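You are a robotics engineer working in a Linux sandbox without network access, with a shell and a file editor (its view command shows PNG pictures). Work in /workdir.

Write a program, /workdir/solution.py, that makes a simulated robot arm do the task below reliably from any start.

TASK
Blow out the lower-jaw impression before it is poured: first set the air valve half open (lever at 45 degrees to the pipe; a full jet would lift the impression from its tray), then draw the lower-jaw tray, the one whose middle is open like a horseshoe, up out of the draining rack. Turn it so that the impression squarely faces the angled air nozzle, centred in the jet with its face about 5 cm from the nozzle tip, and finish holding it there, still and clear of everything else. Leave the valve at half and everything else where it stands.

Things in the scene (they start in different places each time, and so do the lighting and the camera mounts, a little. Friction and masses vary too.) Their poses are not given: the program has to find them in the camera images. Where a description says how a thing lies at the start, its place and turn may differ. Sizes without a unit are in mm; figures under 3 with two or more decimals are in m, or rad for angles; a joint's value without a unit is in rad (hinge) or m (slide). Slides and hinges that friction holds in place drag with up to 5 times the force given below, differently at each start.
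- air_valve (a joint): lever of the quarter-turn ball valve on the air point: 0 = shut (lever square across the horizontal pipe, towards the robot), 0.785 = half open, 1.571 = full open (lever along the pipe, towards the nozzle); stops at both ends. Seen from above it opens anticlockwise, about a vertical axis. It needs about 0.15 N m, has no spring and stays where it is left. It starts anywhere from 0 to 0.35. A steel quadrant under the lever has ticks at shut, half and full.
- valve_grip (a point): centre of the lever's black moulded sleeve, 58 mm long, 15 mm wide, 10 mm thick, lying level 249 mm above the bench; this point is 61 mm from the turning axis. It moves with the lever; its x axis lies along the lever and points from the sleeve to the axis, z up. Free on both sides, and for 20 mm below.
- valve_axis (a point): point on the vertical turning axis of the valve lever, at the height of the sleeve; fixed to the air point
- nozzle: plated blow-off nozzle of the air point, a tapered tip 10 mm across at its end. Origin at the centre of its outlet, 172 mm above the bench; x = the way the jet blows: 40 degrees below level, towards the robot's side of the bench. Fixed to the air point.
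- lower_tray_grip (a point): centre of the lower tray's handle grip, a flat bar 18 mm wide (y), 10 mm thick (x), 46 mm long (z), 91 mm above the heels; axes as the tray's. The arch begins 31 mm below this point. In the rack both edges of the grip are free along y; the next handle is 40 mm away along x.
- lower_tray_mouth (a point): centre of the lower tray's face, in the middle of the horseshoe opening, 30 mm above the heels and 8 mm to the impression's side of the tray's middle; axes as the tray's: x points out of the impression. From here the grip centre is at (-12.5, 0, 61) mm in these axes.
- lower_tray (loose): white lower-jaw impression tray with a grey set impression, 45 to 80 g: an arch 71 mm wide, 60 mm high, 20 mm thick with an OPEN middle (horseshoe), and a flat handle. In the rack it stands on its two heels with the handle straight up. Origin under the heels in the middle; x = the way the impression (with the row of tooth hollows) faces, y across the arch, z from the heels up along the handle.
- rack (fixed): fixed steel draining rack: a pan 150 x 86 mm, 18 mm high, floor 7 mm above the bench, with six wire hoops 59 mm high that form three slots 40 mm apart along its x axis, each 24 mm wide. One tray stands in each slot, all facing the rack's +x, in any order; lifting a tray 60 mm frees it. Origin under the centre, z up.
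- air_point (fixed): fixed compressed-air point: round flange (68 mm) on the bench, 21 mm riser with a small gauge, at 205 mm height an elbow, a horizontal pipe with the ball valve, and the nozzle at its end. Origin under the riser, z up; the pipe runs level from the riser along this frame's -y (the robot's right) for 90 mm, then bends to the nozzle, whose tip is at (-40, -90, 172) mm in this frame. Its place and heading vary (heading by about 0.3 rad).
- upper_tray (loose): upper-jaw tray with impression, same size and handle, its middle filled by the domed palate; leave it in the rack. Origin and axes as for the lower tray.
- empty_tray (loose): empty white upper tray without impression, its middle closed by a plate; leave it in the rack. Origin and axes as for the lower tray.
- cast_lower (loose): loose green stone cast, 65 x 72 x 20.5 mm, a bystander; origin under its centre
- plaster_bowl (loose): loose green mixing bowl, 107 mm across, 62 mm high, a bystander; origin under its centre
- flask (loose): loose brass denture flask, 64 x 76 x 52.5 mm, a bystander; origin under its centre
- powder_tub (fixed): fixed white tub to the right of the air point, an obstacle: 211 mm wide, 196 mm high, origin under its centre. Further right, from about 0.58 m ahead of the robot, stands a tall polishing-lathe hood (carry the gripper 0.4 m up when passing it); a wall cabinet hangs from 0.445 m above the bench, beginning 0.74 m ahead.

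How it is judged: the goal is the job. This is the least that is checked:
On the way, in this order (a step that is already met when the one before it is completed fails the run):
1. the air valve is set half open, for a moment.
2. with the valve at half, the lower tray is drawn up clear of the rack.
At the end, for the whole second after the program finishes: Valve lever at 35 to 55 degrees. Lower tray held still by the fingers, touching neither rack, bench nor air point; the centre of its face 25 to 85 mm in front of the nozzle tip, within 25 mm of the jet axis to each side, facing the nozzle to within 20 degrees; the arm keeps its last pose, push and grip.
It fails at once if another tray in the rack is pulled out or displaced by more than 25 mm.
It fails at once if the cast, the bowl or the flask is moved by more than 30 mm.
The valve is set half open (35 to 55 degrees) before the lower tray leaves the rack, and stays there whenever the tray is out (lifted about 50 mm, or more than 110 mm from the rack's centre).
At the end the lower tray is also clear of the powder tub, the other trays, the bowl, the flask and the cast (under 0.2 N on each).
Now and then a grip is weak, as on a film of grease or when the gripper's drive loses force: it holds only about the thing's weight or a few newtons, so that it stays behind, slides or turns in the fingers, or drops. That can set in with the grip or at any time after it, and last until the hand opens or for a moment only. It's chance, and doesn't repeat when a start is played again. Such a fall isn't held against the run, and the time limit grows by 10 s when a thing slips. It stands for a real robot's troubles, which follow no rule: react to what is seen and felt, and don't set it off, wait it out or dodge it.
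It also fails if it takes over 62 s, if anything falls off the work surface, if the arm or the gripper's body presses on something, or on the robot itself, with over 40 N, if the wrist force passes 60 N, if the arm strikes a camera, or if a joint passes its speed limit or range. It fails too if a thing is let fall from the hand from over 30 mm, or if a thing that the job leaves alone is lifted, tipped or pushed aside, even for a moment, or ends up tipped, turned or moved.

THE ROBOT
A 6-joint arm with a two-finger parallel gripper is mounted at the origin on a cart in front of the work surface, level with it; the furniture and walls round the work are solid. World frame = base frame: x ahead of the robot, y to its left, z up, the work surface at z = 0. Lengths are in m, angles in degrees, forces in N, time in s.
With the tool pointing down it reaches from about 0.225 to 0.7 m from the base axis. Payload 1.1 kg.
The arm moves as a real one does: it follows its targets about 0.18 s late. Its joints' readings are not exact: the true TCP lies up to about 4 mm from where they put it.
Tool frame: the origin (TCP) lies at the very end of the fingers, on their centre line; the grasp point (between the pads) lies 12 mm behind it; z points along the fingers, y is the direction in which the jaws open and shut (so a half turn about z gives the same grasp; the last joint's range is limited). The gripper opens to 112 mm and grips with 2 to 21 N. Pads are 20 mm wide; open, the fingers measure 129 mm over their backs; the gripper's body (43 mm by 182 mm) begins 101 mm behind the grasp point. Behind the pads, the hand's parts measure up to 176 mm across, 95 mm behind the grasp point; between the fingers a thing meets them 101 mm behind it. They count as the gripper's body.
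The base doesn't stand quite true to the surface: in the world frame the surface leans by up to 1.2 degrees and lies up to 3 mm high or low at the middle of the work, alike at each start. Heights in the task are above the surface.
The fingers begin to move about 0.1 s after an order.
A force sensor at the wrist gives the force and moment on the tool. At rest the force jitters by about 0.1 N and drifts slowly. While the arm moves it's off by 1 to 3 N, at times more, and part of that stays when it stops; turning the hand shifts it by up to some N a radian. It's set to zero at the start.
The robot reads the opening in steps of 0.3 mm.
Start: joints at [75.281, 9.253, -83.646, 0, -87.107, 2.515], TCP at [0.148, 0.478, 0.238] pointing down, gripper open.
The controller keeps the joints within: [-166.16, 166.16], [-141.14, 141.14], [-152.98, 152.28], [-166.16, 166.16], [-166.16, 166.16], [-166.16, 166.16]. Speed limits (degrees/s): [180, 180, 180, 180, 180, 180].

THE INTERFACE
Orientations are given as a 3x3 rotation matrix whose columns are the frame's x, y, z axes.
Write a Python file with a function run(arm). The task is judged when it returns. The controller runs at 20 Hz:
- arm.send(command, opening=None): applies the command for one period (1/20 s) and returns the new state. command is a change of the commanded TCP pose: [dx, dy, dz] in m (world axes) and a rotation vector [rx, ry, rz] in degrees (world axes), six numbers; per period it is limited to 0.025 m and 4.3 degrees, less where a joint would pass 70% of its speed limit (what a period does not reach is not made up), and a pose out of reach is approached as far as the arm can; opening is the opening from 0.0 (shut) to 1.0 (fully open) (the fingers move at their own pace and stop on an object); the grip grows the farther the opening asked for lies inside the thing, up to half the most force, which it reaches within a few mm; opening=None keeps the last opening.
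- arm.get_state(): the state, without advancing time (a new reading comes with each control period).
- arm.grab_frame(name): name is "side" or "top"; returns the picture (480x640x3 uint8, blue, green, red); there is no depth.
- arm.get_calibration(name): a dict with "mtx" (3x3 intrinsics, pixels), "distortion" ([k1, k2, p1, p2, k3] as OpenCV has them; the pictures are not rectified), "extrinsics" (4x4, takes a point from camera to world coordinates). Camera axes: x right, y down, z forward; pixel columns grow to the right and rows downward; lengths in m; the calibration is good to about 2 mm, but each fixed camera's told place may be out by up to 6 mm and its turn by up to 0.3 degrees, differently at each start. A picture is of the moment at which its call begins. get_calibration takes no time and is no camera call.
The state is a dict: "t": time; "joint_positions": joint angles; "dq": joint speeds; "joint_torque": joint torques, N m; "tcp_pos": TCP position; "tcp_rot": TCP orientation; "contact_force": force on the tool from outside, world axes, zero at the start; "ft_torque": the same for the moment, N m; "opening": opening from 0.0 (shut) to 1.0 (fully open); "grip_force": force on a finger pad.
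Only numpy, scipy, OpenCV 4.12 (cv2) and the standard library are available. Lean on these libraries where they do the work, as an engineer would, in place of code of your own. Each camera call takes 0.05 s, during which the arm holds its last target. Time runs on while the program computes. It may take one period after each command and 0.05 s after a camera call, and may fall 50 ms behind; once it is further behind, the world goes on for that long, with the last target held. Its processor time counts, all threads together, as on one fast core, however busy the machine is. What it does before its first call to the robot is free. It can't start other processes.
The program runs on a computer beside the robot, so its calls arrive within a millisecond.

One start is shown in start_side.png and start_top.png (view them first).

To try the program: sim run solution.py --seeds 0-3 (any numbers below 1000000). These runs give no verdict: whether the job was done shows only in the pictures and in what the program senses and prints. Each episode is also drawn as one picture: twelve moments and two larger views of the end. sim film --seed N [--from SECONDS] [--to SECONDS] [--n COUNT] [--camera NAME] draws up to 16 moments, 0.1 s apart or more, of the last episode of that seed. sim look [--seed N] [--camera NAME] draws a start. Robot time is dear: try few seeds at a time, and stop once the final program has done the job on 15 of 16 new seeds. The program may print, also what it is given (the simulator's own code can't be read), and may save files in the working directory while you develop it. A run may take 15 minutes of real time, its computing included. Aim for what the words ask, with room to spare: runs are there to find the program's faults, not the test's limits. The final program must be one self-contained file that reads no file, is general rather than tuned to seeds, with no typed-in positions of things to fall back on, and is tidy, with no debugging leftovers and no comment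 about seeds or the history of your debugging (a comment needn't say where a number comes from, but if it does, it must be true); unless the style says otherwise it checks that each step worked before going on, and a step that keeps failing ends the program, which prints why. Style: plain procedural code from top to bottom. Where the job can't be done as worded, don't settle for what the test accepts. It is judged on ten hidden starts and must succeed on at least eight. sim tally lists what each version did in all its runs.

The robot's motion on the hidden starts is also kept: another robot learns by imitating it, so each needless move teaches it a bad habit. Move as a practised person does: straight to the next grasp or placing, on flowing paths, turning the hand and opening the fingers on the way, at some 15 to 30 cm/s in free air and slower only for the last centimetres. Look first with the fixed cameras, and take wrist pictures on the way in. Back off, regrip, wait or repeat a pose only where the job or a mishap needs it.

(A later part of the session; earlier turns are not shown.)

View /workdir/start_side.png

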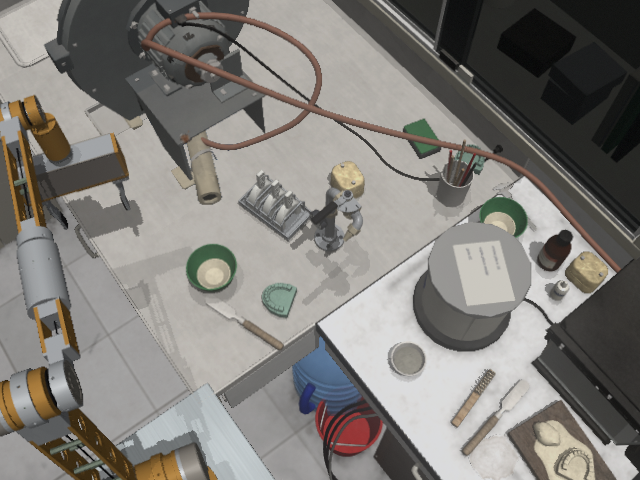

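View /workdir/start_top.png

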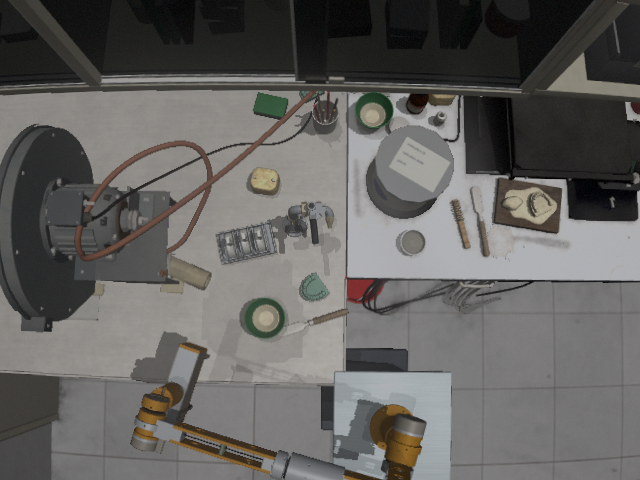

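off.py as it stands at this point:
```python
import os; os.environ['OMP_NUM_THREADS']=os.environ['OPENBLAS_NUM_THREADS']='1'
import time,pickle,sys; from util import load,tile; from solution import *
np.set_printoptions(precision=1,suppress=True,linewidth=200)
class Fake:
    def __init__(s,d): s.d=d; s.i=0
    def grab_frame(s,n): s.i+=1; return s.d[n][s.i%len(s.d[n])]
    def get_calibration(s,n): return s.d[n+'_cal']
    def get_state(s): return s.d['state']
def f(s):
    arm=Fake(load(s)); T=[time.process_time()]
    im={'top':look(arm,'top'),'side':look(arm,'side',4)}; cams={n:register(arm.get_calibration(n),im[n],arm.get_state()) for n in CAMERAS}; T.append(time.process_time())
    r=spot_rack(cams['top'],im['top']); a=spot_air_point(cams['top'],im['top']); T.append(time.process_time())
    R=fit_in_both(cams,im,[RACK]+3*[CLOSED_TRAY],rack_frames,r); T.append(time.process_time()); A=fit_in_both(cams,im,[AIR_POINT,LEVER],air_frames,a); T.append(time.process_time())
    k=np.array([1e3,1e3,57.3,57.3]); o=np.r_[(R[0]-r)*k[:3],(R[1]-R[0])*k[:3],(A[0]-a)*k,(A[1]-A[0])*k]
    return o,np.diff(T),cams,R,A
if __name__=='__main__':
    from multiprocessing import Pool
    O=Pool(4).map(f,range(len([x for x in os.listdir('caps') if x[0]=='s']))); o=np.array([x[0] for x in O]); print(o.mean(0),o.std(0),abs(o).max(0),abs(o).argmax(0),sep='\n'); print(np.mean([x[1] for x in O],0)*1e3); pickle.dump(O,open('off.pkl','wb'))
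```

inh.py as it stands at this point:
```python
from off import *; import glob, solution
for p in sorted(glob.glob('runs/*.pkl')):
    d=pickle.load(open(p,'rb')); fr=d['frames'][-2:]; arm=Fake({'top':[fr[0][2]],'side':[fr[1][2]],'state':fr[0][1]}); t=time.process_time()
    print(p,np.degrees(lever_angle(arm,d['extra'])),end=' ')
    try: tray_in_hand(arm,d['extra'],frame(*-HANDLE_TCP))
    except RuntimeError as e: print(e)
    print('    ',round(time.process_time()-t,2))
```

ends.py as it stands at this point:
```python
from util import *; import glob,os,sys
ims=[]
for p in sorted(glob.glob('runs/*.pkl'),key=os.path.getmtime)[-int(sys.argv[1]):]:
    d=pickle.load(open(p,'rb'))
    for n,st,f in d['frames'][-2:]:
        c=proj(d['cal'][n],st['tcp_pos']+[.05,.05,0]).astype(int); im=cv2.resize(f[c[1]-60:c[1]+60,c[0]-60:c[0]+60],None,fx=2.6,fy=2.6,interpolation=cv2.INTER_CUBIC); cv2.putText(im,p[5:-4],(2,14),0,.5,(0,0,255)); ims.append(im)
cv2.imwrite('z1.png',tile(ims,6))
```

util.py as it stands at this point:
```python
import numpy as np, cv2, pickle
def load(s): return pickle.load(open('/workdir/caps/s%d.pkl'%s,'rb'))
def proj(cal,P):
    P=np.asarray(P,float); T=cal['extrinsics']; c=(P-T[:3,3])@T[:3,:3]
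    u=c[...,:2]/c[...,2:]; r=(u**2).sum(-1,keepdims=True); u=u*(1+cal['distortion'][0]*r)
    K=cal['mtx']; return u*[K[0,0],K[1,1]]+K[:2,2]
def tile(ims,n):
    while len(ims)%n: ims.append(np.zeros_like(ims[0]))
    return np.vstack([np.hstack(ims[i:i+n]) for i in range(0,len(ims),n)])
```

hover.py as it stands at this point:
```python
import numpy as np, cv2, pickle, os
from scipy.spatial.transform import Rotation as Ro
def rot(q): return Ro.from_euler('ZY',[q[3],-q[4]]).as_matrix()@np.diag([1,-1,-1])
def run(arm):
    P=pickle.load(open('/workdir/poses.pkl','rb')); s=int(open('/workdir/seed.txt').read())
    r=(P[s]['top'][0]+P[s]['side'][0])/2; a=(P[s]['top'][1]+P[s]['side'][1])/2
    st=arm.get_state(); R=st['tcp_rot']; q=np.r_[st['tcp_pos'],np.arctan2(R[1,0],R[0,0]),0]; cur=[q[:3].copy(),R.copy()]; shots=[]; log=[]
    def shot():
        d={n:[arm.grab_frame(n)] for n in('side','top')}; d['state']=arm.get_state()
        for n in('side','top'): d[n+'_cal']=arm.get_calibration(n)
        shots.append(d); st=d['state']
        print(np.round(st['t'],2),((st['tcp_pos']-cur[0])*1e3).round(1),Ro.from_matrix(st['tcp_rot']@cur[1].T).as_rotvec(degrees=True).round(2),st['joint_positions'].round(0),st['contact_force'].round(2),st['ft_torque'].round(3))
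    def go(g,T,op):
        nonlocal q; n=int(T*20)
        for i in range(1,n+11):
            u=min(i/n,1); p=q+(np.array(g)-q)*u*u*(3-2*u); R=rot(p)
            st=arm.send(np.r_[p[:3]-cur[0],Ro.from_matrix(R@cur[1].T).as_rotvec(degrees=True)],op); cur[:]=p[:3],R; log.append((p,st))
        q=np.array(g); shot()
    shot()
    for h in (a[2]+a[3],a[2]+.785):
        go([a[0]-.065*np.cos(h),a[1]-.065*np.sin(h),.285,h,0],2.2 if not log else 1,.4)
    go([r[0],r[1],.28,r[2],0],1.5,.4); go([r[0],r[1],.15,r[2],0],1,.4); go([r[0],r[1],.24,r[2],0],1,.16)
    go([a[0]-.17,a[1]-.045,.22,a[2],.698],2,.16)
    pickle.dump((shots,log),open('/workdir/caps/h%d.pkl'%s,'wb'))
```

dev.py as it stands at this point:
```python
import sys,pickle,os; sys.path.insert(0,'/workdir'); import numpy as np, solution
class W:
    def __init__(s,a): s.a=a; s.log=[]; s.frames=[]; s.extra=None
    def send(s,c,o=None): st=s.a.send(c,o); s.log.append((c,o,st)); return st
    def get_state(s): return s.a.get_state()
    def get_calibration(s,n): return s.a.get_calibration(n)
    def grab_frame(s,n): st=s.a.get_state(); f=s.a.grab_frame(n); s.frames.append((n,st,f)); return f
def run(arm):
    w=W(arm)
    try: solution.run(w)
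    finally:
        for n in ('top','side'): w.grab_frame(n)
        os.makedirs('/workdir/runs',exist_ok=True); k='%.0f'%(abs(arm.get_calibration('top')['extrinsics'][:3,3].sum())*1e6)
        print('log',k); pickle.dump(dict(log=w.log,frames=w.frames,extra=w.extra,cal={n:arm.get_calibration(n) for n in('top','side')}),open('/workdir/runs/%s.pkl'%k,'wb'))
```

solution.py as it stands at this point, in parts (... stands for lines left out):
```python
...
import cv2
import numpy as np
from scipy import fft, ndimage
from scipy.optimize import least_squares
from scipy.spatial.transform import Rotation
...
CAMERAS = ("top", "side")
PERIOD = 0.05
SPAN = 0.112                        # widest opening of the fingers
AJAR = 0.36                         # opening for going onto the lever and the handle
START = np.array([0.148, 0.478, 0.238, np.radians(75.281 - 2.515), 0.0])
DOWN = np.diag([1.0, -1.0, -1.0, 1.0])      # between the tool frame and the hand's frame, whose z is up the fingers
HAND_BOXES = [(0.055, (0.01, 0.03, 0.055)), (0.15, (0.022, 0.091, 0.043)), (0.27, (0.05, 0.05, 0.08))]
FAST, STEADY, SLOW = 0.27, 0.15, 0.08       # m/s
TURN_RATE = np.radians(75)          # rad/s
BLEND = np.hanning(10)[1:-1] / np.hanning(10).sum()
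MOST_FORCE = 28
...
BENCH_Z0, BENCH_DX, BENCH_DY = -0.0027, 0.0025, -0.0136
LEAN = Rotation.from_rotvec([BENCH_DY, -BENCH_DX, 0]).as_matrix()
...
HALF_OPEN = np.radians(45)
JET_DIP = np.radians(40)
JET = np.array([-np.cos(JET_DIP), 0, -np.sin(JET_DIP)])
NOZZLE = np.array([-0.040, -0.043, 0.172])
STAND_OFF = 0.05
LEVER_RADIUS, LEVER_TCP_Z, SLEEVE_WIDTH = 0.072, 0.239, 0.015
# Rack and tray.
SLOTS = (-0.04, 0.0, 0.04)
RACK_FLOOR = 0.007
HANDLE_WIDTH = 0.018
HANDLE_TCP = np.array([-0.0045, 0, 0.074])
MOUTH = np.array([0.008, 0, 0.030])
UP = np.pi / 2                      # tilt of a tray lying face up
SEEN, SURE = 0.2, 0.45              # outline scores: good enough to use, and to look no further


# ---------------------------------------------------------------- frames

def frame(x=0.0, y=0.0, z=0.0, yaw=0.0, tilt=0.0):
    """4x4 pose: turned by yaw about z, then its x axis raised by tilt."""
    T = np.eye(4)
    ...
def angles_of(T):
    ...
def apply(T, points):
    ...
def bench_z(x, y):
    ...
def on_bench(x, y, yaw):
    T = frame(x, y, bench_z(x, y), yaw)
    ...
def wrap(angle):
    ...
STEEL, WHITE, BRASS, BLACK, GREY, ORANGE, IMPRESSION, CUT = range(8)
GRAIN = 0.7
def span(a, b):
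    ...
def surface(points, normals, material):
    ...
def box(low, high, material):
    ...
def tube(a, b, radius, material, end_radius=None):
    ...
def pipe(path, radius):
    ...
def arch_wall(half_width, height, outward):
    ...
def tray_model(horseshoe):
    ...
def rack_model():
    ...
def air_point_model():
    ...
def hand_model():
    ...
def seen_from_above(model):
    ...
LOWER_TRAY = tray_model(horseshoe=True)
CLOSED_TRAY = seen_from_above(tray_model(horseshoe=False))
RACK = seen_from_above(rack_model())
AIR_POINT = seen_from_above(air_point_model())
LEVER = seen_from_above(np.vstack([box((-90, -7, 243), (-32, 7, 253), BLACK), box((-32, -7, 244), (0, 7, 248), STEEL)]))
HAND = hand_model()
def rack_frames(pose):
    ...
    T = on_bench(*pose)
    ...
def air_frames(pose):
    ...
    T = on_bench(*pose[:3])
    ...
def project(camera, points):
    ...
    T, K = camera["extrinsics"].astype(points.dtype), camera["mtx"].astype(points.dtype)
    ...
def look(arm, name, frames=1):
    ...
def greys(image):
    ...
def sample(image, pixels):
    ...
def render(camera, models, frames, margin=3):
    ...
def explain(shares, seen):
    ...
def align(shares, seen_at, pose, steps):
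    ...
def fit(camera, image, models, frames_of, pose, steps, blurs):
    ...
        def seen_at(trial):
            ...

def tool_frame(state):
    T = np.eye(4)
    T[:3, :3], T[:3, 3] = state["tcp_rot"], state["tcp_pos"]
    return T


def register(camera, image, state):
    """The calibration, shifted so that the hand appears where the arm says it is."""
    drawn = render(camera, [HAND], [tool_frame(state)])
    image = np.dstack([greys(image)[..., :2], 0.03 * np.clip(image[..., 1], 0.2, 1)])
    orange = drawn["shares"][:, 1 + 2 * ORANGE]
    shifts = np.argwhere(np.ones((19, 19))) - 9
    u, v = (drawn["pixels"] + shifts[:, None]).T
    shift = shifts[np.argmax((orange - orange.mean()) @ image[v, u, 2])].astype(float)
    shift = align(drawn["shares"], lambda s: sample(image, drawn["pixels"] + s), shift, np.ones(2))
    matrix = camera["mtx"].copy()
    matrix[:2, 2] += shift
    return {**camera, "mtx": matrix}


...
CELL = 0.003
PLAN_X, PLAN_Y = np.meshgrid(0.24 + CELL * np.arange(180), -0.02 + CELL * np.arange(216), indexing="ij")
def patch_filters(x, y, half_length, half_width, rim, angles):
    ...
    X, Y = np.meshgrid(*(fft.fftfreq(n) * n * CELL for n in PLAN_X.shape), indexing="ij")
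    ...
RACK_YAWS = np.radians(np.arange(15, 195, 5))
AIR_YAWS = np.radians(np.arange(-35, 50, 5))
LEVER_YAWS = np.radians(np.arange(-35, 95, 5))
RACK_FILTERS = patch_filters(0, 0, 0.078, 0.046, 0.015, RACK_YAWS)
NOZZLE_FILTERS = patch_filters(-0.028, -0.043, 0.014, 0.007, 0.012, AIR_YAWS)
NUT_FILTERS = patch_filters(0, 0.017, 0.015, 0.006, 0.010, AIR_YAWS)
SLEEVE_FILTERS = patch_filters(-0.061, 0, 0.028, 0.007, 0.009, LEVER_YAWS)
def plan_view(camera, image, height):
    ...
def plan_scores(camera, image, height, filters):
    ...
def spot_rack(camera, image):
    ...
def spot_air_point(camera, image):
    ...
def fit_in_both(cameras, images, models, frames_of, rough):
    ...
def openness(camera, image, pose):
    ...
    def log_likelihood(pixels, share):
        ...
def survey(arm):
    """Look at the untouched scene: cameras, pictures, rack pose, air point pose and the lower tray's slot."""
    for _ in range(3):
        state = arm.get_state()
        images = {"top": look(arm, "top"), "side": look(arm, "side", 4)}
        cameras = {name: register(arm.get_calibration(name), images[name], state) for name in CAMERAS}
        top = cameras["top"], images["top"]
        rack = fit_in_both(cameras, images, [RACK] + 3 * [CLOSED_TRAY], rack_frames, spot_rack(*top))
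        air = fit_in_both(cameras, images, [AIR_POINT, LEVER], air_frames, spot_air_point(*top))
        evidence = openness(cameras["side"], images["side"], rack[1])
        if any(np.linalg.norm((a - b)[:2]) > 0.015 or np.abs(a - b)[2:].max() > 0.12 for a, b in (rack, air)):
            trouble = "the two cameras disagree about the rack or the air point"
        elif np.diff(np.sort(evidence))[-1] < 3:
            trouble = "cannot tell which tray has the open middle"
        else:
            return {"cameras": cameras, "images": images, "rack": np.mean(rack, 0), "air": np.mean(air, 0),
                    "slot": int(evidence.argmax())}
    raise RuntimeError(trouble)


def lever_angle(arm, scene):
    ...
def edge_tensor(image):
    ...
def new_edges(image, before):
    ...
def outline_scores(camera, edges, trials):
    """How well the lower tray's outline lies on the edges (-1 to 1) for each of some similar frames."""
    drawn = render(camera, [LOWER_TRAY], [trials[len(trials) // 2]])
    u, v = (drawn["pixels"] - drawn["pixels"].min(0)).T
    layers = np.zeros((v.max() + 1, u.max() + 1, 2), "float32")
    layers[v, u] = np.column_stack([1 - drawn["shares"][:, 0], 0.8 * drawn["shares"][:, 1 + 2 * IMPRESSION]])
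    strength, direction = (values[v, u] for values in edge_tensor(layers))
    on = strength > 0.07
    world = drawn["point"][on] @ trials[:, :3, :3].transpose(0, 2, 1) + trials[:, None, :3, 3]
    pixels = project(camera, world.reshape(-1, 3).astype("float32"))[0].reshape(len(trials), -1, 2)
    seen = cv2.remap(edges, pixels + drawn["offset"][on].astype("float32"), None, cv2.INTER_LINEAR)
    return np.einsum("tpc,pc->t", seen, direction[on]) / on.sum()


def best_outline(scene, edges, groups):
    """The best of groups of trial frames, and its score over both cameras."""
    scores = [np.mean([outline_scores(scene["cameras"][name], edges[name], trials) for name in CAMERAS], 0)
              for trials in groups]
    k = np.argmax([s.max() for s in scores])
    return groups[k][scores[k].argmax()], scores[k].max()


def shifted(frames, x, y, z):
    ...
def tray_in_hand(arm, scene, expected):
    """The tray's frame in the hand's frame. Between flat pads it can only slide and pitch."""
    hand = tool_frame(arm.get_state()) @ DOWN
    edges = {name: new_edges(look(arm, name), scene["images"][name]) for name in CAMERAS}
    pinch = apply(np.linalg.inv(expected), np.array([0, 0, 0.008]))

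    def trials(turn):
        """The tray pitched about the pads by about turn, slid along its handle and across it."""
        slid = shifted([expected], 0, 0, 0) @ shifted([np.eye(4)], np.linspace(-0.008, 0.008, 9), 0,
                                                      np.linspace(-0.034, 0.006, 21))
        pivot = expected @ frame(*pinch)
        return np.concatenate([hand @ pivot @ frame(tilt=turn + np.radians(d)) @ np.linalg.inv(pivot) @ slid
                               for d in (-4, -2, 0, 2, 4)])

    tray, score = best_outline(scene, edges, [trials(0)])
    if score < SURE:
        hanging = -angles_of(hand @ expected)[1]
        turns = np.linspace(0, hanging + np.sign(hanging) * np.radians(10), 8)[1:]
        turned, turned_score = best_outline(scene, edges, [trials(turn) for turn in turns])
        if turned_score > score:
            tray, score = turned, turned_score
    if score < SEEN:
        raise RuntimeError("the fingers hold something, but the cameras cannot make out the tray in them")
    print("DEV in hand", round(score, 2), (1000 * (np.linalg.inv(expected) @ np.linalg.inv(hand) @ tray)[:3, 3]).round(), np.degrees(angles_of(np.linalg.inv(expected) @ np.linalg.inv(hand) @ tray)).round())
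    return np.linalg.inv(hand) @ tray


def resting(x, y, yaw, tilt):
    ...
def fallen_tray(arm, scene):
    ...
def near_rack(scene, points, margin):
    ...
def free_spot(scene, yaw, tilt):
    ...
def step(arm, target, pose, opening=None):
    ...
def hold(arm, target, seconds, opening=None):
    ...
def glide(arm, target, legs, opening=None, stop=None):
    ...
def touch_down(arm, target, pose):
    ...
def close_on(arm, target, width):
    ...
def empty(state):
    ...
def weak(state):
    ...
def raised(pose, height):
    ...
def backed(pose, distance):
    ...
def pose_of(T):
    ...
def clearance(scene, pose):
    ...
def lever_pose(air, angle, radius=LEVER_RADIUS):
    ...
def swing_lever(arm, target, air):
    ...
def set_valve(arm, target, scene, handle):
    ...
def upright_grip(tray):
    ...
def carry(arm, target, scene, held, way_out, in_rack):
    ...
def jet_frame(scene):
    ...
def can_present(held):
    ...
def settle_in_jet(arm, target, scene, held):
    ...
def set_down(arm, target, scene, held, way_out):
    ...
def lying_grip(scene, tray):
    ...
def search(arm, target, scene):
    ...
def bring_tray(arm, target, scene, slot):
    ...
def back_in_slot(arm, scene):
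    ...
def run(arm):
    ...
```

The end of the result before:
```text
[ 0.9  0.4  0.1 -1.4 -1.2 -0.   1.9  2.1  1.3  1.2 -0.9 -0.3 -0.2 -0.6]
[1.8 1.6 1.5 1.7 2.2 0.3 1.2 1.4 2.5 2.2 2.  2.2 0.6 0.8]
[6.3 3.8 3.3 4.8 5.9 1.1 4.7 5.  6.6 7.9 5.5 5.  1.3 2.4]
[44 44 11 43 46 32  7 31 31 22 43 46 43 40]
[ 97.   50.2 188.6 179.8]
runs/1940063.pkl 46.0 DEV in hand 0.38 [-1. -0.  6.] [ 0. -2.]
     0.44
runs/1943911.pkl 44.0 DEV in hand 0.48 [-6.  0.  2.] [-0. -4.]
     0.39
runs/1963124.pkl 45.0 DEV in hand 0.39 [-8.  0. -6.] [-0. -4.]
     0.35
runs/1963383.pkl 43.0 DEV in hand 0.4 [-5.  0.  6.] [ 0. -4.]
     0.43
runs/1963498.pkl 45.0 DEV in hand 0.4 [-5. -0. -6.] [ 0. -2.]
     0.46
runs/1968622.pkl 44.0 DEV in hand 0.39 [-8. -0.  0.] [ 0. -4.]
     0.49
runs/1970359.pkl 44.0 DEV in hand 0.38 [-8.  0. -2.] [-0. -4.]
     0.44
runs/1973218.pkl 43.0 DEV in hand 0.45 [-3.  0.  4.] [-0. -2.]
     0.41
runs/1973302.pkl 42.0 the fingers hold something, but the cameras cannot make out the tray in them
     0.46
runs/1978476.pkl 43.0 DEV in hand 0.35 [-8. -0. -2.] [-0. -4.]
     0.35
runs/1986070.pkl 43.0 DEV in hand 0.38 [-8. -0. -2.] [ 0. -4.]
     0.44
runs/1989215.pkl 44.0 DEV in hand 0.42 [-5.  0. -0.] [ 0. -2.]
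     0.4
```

```bash
cd /workdir; cat > inh2.py <<'E'
from off import *; import glob, solution
ims=[]
for p in sorted(glob.glob('runs/*.pkl'))[:6]:
    d=pickle.load(open(p,'rb')); sc=d['extra']
    for n,st,f in d['frames'][-2:]:
        arm=Fake({n:[f]}); im=look(arm,n); cam=register(sc['cameras'][n],im,st); print(n,cam['mtx'][:2,2]-sc['cameras'][n]['mtx'][:2,2],end=' ')
        T=tool_frame(st)@DOWN@frame(*-HANDLE_TCP); c=project(cam,apply(T,np.array([[0,0,.05]])))[0][0].astype(int)-28
        big=cv2.resize(f[c[1]:c[1]+56,c[0]:c[0]+56],None,fx=8,fy=8,interpolation=cv2.INTER_CUBIC); big=cv2.normalize(big,None,0,255,cv2.NORM_MINMAX)
        c2={**cam,'mtx':cam['mtx'].copy()}; dr=render(cam,[LOWER_TRAY],[T]); 
        for ch,col in ((0,(0,0,255)),(1+2*IMPRESSION,(0,255,0))):
            m=np.zeros((480,640),'float32'); m[dr['pixels'][:,1],dr['pixels'][:,0]]=1-dr['shares'][:,0] if ch==0 else dr['shares'][:,ch]
            m=cv2.resize(m[c[1]:c[1]+56,c[0]:c[0]+56],None,fx=8,fy=8,interpolation=cv2.INTER_CUBIC)>.5
            cv2.drawContours(big,cv2.findContours(m.astype('uint8'),cv2.RETR_LIST,cv2.CHAIN_APPROX_NONE)[0],-1,col,1)
        ims.append(big)
    print()
cv2.imwrite('z1.png',tile(ims,4))
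E
python3 inh2.py
```

View /workdir/z1.png

```text
top [0.2 1.1] side [-1.4  0.3] 
top [0.1 1.3] side [-0.4  0.4] 
top [0.2 1.5] side [-0.5  2.3] 
top [0.1 2.2] side [-1.5  0.4] 
top [0.2 1.1] side [-1.8  1.1] 
top [-0.9  2.4] side [-1.5  1.1]
```

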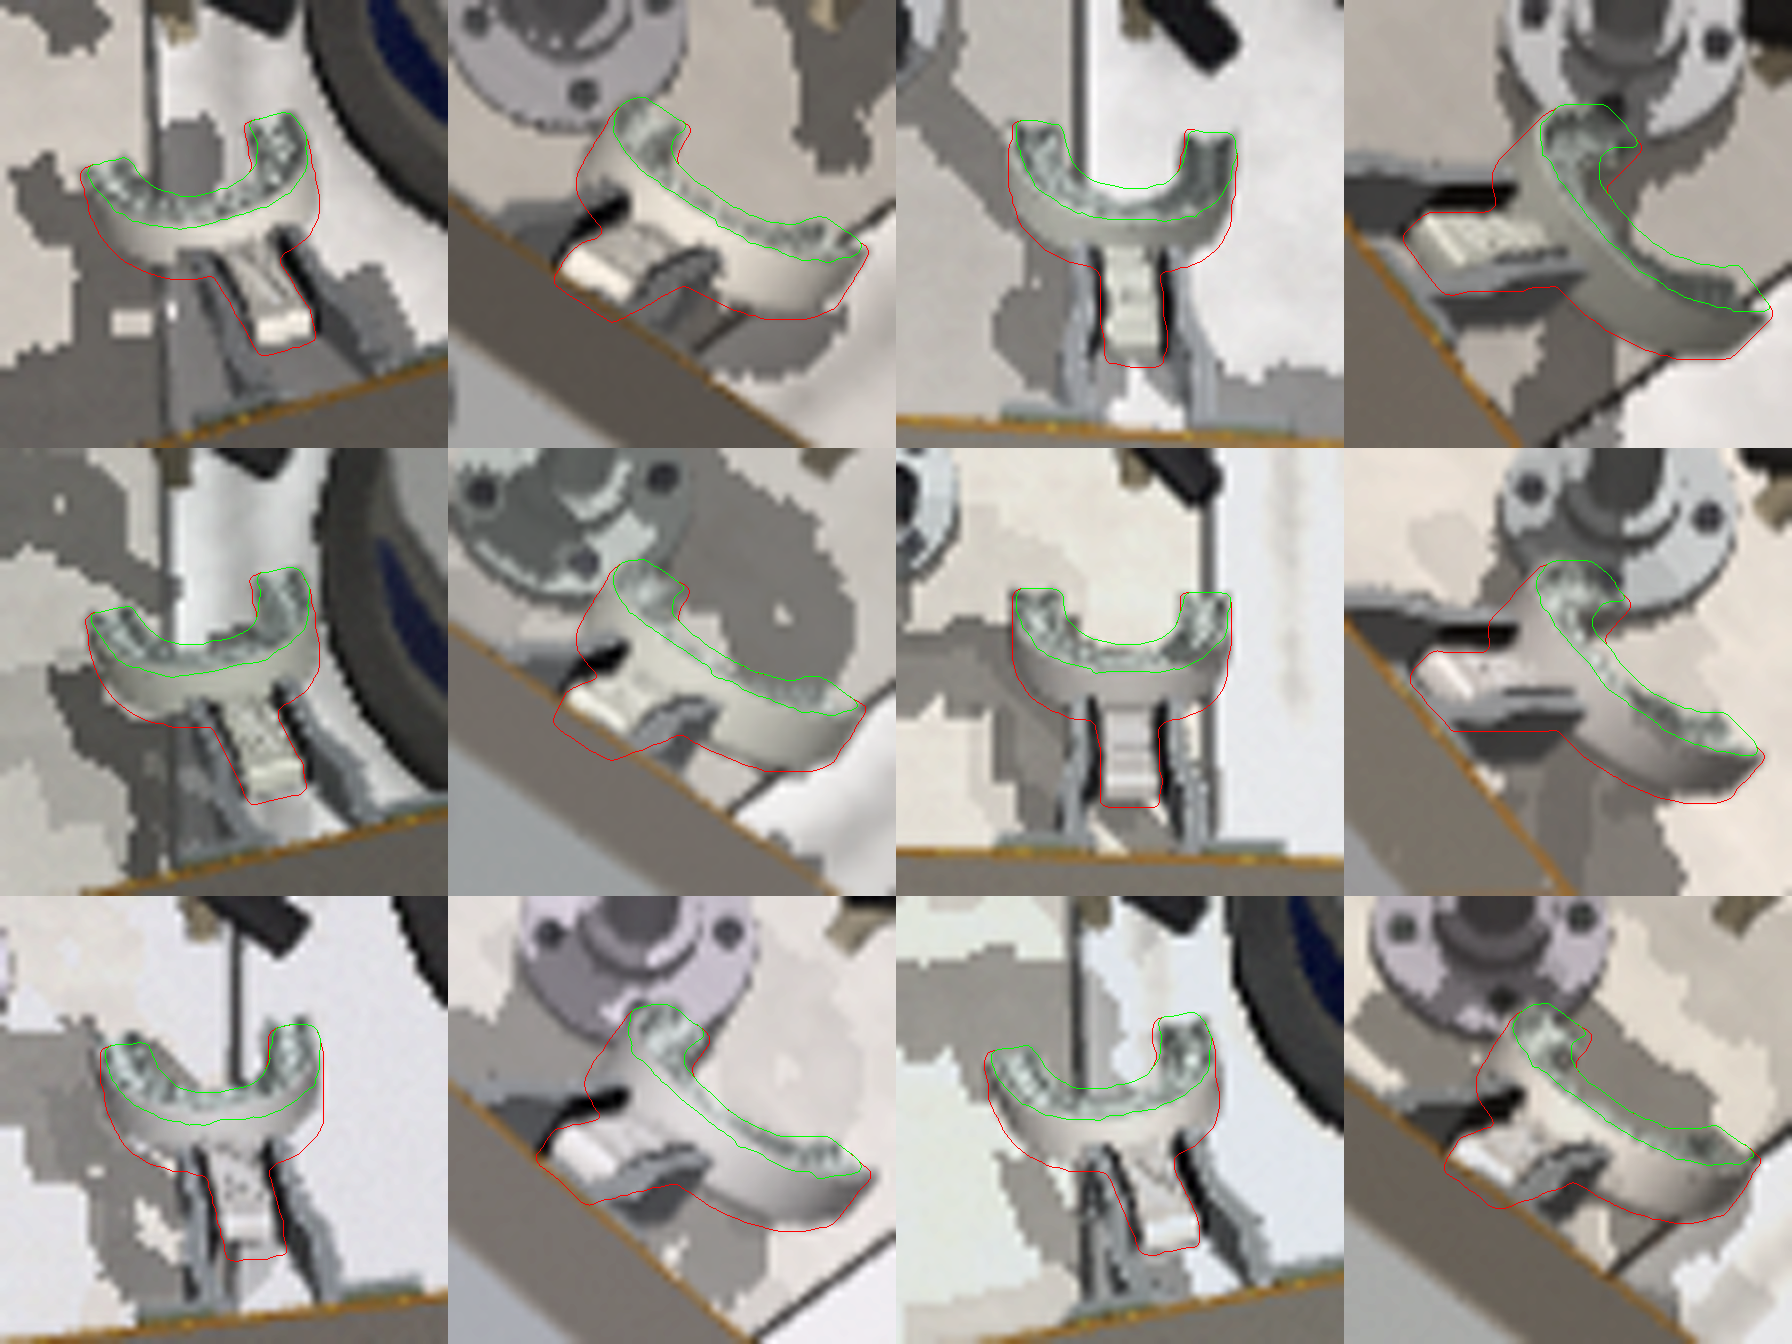

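```bash
cd /workdir; python3 - <<'E'
s=open('part2.py').read()
s=s.replace('''def best_outline(scene, edges, groups):
    """The best of groups of trial frames, and its score over both cameras."""
    scores = [np.mean([outline_scores(scene["cameras"][name], edges[name], trials) for name in CAMERAS], 0)
              for trials in groups]''','''def best_outline(cameras, edges, groups):
    """The best of groups of trial frames, and its score over both cameras."""
    scores = [np.mean([outline_scores(cameras[name], edges[name], trials) for name in CAMERAS], 0) for trials in groups]''')
a=s.index('    hand = tool_frame(arm.get_state()) @ DOWN\n    edges'); b=s.index('    if score < SEEN:\n')
s=s[:a]+'''    state = arm.get_state()
    images = {name: look(arm, name) for name in CAMERAS}
    cameras = {name: register(scene["cameras"][name], images[name], state, reach=2) for name in CAMERAS}
    edges = {name: new_edges(images[name], scene["images"][name]) for name in CAMERAS}
    hand, pads = tool_frame(state) @ DOWN, frame(z=0.012)
    slid = expected @ shifted([np.eye(4)], np.linspace(-0.003, 0.003, 5), 0, np.linspace(-0.034, 0.004, 20))

    def trials(turn):
        return np.concatenate([hand @ pads @ frame(tilt=turn + d) @ np.linalg.inv(pads) @ slid
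                               for d in np.radians([-4, -2, 0, 2, 4])])

    tray, score = best_outline(cameras, edges, [trials(0)])
    if score < SURE:
        to_hanging = -angles_of(hand @ expected)[1]
        turns = np.linspace(0, to_hanging + np.sign(to_hanging) * np.radians(10), 8)
        tray, score = best_outline(cameras, edges, [trials(turn) for turn in turns])
'''+s[b:]
s=s.replace("best_outline(scene, edges,","best_outline(scene[\"cameras\"], edges,")
open('part2.py','w').write(s)
s=open('part1.py').read()
s=s.replace("def register(camera, image, state):","def register(camera, image, state, reach=9):").replace("np.argwhere(np.ones((19, 19))) - 9","np.argwhere(np.ones((2 * reach + 1, 2 * reach + 1))) - reach")
open('part1.py','w').write(s)
E
cat part1.py part2.py > solution.py; python3 inh.py | grep run
for v in 's/\*\* 0.75/** 0.84/; s/(8 \/ 3)/2.4/g' 's/\*\* 0.75/** 0.84/; s/(8 \/ 3)/2.4/g; s/0.8 \* drawn\["shares"\]\[:, 1 + 2 \* IMPRESSION\]/0 * drawn["shares"][:, 1 + 2 * IMPRESSION]/'; do cat part1.py part2.py | sed "$v" > solution.py; echo; python3 inh.py | grep run; done
```

```text
runs/1940063.pkl 46.0 DEV in hand 0.39 [-2.  0. -2.] [ 0. -2.]
runs/1943911.pkl 44.0 DEV in hand 0.45 [-5.  0. -2.] [-0. -4.]
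runs/1963124.pkl 45.0 DEV in hand 0.4 [-3.  0. -2.] [-0. -4.]
runs/1963383.pkl 43.0 DEV in hand 0.41 [-3.  0.  2.] [ 0. -4.]
runs/1963498.pkl 45.0 DEV in hand 0.44 [ -5.  -0. -16.] [ 0. -2.]
runs/1968622.pkl 44.0 DEV in hand 0.41 [-3. -0. -0.] [ 0. -4.]
runs/1970359.pkl 44.0 DEV in hand 0.36 [-5.  0. -4.] [-0. -4.]
runs/1973218.pkl 43.0 DEV in hand 0.44 [-3.  0. -2.] [-0. -4.]
runs/1973302.pkl 42.0 the fingers hold something, but the cameras cannot make out the tray in them
runs/1978476.pkl 43.0 DEV in hand 0.38 [-5. -0. -6.] [-0. -2.]
runs/1986070.pkl 43.0 DEV in hand 0.41 [-5.  0. -4.] [ 0. -4.]
runs/1989215.pkl 44.0 DEV in hand 0.45 [-2.  0. -2.] [ 0. -2.]

runs/1940063.pkl 46.0 DEV in hand 0.38 [-2.  0. -2.] [ 0. -2.]
runs/1943911.pkl 44.0 DEV in hand 0.46 [-5.  0. -2.] [-0. -4.]
runs/1963124.pkl 45.0 DEV in hand 0.39 [-3.  0. -2.] [-0. -4.]
runs/1963383.pkl 43.0 DEV in hand 0.41 [-3.  0.  2.] [ 0. -4.]
runs/1963498.pkl 45.0 DEV in hand 0.45 [ -5.  -0. -14.] [ 0. -2.]
runs/1968622.pkl 44.0 DEV in hand 0.4 [-3. -0. -0.] [ 0. -4.]
runs/1970359.pkl 44.0 DEV in hand 0.37 [-5.  0. -4.] [-0. -4.]
runs/1973218.pkl 43.0 DEV in hand 0.45 [-3. -0. -6.] [-0. -2.]
runs/1973302.pkl 42.0 the fingers hold something, but the cameras cannot make out the tray in them
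runs/1978476.pkl 43.0 DEV in hand 0.39 [-5.  0. -4.] [-0. -2.]
runs/1986070.pkl 43.0 DEV in hand 0.41 [-5.  0. -4.] [ 0. -4.]
runs/1989215.pkl 44.0 DEV in hand 0.46 [-2.  0. -2.] [ 0. -2.]

runs/1940063.pkl 46.0 DEV in hand 0.34 [0. 0. 2.] [ 0. -2.]
runs/1943911.pkl 44.0 DEV in hand 0.43 [-3.  0. -0.] [-0. -4.]
runs/1963124.pkl 45.0 DEV in hand 0.33 [-3.  0. -2.] [-0. -4.]
runs/1963383.pkl 43.0 DEV in hand 0.4 [-3.  0. -0.] [ 0. -4.]
runs/1963498.pkl 45.0 DEV in hand 0.44 [ -3.  -0. -14.] [ 0. -2.]
runs/1968622.pkl 44.0 DEV in hand 0.36 [-3. -0. -0.] [ 0. -4.]
runs/1970359.pkl 44.0 DEV in hand 0.33 [-3.  0. -2.] [-0. -4.]
runs/1973218.pkl 43.0 DEV in hand 0.43 [-2.  0. -4.] [-0. -2.]
runs/1973302.pkl 42.0 the fingers hold something, but the cameras cannot make out the tray in them
runs/1978476.pkl 43.0 DEV in hand 0.37 [-3. -0. -4.] [-0. -2.]
runs/1986070.pkl 43.0 DEV in hand 0.38 [-3.  0. -4.] [ 0. -4.]
runs/1989215.pkl 44.0 DEV in hand 0.46 [-2. -0. -4.] [ 0. -2.]
```

```bash
cd /workdir; sed -i 's/SEEN, SURE = 0.2, 0.45 /SEEN, SURE = 0.2, 0.35 /' part1.py; cat part1.py part2.py > solution.py
cat > dev.py <<'E'
import sys,pickle,os,json; sys.path.insert(0,'/workdir'); import numpy as np, solution
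class W:
    def __init__(s,a):
        s.a=a; s.log=[]; s.frames=[]; s.extra=None; s.t0=None; s.o=1; s.over=False
        s.f=json.load(open('/workdir/fault.json'))
    def send(s,c,o=None):
        st=s.a.get_state()
        if o is not None: s.o=o
        if s.t0 is None and st['tcp_pos'][2]<.1 and st['grip_force']>5: s.t0=st['t']
        o=s.o
        if s.f and s.t0 and not s.over and st['t']>s.t0+s.f[0]:
            if s.o>0 or st['t']>s.t0+s.f[0]+s.f[1]: s.over=True
            else: o=s.f[2]/112
        st=s.a.send(c,o); s.log.append((c,o,st)); return st
    def get_state(s): return s.a.get_state()
    def get_calibration(s,n): return s.a.get_calibration(n)
    def grab_frame(s,n): st=s.a.get_state(); f=s.a.grab_frame(n); s.frames.append((n,st,f)); return f
def run(arm):
    w=W(arm)
    try: solution.run(w)
    finally:
        for n in ('top','side'): w.grab_frame(n)
        k='%s_%d'%(open('/workdir/seed.txt').read().strip(),len(os.listdir('/workdir/runs')))
        print('log',k); pickle.dump(dict(log=w.log,frames=w.frames,extra=w.extra,cal={n:arm.get_calibration(n) for n in('top','side')}),open('/workdir/runs/%s.pkl'%k,'wb'))
E
cat > go.sh <<'E'
echo $1 > seed.txt; echo "$2" > fault.json; echo "== fault $2"; sim run dev.py --seeds $1 | grep -v -e '^1 run' -e 'printed:' | sed 's/peaks ([^)]*)//'
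E
bash go.sh 16 '[0.3,9,19.5]'; bash go.sh 17 '[2.0,9,17.6]'; bash go.sh 18 '[2.0,0.4,22]'; bash go.sh 19 '[2.6,0.4,22]'; python3 ends.py 4
```

View /workdir/z1.png

```text
== fault [0.3,9,19.5]
seed 16: ran (14.52 s, 0.47 s of it while the program computed)
  : {'wrist_N': 11.88, 'joint_speed': 0.37}
    valve at 44 degrees
    the tray stayed in the rack
    DEV in hand 0.39 [-8. -0. -8.] [ 0. -4.]
    tray 9 mm and 4 degrees from its place in the jet
    holding the lower tray in the jet
    log 16_12
seed 16 drawn, picture: /workdir/pics/film_70_16.png
== fault [2.0,9,17.6]
seed 17: ran (12.42 s, 0.57 s of it while the program computed)
  : {'wrist_N': 10.2, 'joint_speed': 0.69}
    valve at 44 degrees
    DEV in hand 0.44 [-0.  0. -0.] [ 0. -2.]
    tray 3 mm and 3 degrees from its place in the jet
    holding the lower tray in the jet
    log 17_13
seed 17 drawn, picture: /workdir/pics/film_71_17.png
== fault [2.0,0.4,22]
seed 18: ran (35.67 s, 5.42 s of it while the program computed)
  : {'wrist_N': 16.08, 'joint_speed': 0.7}
    valve at 42 degrees
    the tray has slipped in the fingers
    looking for the tray
    DEV fallen 0.43 [0.453 0.166 0.006] 350 [np.float64(0.54), np.float64(0.57)]
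    the fingers missed the handle
    looking for the tray
    DEV fallen 0.37 [0.507 0.199 0.006] -175 [np.float64(0.6), np.float64(0.58)]
    stopped: the tray lies where the hand cannot get at its handle
    log 18_14
seed 18 drawn, picture: /workdir/pics/film_72_18.png
== fault [2.6,0.4,22]
seed 19: ran (12.41 s, 0.66 s of it while the program computed)
  : {'wrist_N': 6.72, 'joint_speed': 0.67}
    valve at 44 degrees
    stopped: the fingers hold something, but the cameras cannot make out the tray in them
    log 19_15
seed 19 drawn, picture: /workdir/pics/film_73_19.png
```

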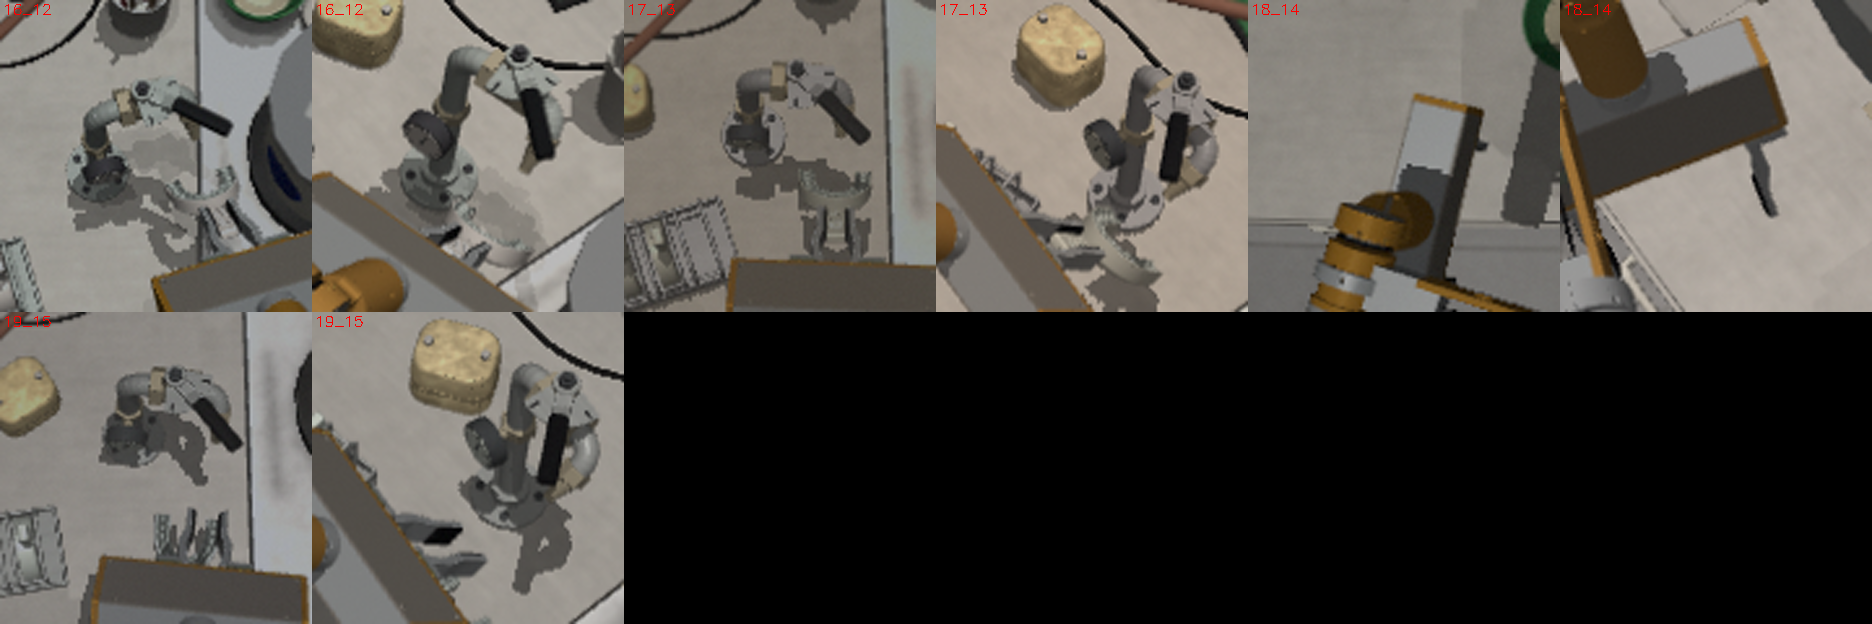

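```bash
cd /workdir; cat > fal.py <<'E'
from off import *
ims=[]
for k in sys.argv[1:]:
    d=pickle.load(open('runs/%s.pkl'%k,'rb')); sc=d['extra']; F=[x for x in d['frames'][5:] if np.linalg.norm(x[1]['tcp_pos']-START[:3])<.02]; last={}
    for n,st,f in F:
        if st['t']-last.get(n,0)<1: continue
        last[n]=st['t']; c=project(sc['cameras'][n],np.array([[.49,.24,0]]))[0][0].astype(int)-65
        ims.append(cv2.resize(f[c[1]:c[1]+130,c[0]:c[0]+130],None,fx=3.7,fy=3.7,interpolation=cv2.INTER_CUBIC)); cv2.putText(ims[-1],'%s %.0f'%(k,st['t']),(2,14),0,.5,(0,0,255))
cv2.imwrite('z1.png',tile(ims,4))
E
python3 fal.py 18_14; python3 -c "
from util import *
d=pickle.load(open('runs/17_13.pkl','rb'));print([round(st['grip_force'],1) for c,o,st in d['log'][-30:]])
d=pickle.load(open('runs/18_14.pkl','rb'))
for c,o,st in d['log'][::2]:
  if st['tcp_pos'][2]<.06: print('%.2f'%st['t'],(st['tcp_pos']*1e3).round(),st['contact_force'].round(1),'%.1f %.1f'%(st['opening']*112,st['grip_force']),st['joint_positions'].round())
"
```

View /workdir/z1.png

```text
[10.5, 10.5, 10.5, 10.5, 10.5, 10.5, 10.5, 10.5, 10.5, 10.5, 10.5, 10.5, 10.5, 10.5, 10.5, 10.5, 10.5, 10.5, 10.5, 10.5, 10.5, 10.5, 10.5, 10.5, 10.5, 10.5, 10.5, 10.5, 10.5, 10.5]
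18.50 [372. 186.  54.] [ 0.3 -0.1 -0.2] 40.3 0.0 [  56.   -7. -145.  -68.  -44.  -61.]
18.60 [375. 185.  43.] [ 0.4 -0.6  0. ] 40.3 0.0 [  55.   -5. -145.  -70.  -43.  -58.]
18.70 [380. 185.  36.] [ 0.6 -0.7 -0.2] 40.3 0.0 [  54.   -4. -145.  -72.  -42.  -56.]
18.80 [385. 182.  29.] [ 0.2  0.  -0.3] 40.3 0.0 [  52.   -2. -145.  -75.  -41.  -55.]
18.90 [390. 180.  23.] [ 0.3 -0.4 -0.3] 40.3 0.2 [  51.   -1. -145.  -77.  -40.  -53.]
19.00 [397. 180.  22.] [-2.7 -0.   7.7] 40.3 3.9 [  50.    0. -144.  -79.  -39.  -53.]
19.10 [404. 181.  22.] [-1.5 -0.6 10.5] 40.3 5.4 [  49.    1. -144.  -81.  -39.  -52.]
19.20 [408. 182.  22.] [-2.5 -0.5 12.3] 40.3 6.2 [  49.    1. -144.  -82.  -39.  -51.]
19.30 [409. 182.  22.] [-2.6 -0.9 12.9] 40.3 6.5 [  48.    2. -144.  -82.  -38.  -51.]
19.40 [410. 182.  22.] [-2.8 -1.  13.3] 40.3 6.6 [  48.    2. -144.  -82.  -38.  -51.]
19.50 [410. 182.  22.] [-2.8 -1.1 13.3] 40.3 6.6 [  48.    2. -144.  -82.  -38.  -51.]
19.60 [410. 182.  22.] [-2.9 -1.2 13.5] 40.3 6.8 [  48.    2. -144.  -82.  -38.  -51.]
19.70 [410. 182.  22.] [-3.3 -1.3 14.8] 40.3 7.4 [  48.    2. -144.  -82.  -38.  -51.]
19.80 [411. 182.  22.] [-3.4 -1.2 15.3] 40.3 7.8 [  48.    2. -144.  -83.  -38.  -51.]
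19.90 [411. 181.  22.] [-3.6 -2.4 15.7] 37.3 7.8 [  48.    2. -144.  -83.  -38.  -51.]
20.00 [412. 179.  22.] [-0.3 -3.3 14. ] 25.8 7.1 [  48.    2. -144.  -82.  -39.  -51.]
20.10 [412. 179.  22.] [-0.4 -3.2 14.4] 18.2 18.4 [  48.    2. -144.  -82.  -39.  -51.]
20.20 [412. 178.  22.] [-0.8 -3.1 14.7] 18.2 18.4 [  48.    2. -144.  -82.  -39.  -51.]
20.30 [412. 178.  22.] [ 1.6 -2.9 12.3] 18.2 17.4 [  48.    2. -144.  -82.  -39.  -51.]
20.40 [411. 179.  22.] [ 2.7 -0.3  7.4] 18.2 14.5 [  48.    2. -144.  -82.  -38.  -51.]
20.50 [407. 179.  23.] [ 1.1 -0.4  3.1] 18.2 11.8 [  48.    1. -144.  -80.  -38.  -53.]
20.60 [399. 180.  25.] [ 1.  -0.7 -1. ] 18.2 10.5 [  49.   -0. -144.  -78.  -39.  -54.]
20.70 [389. 181.  30.] [ 0.2  0.  -0.9] 18.2 10.5 [  51.   -2. -145.  -75.  -40.  -56.]
20.80 [380. 183.  38.] [ 0.7 -1.  -1.4] 18.2 10.5 [  54.   -4. -145.  -72.  -42.  -58.]
20.90 [373. 185.  48.] [-1.3  0.2 -0.2] 18.2 10.5 [  55.   -6. -145.  -69.  -44.  -60.]
```

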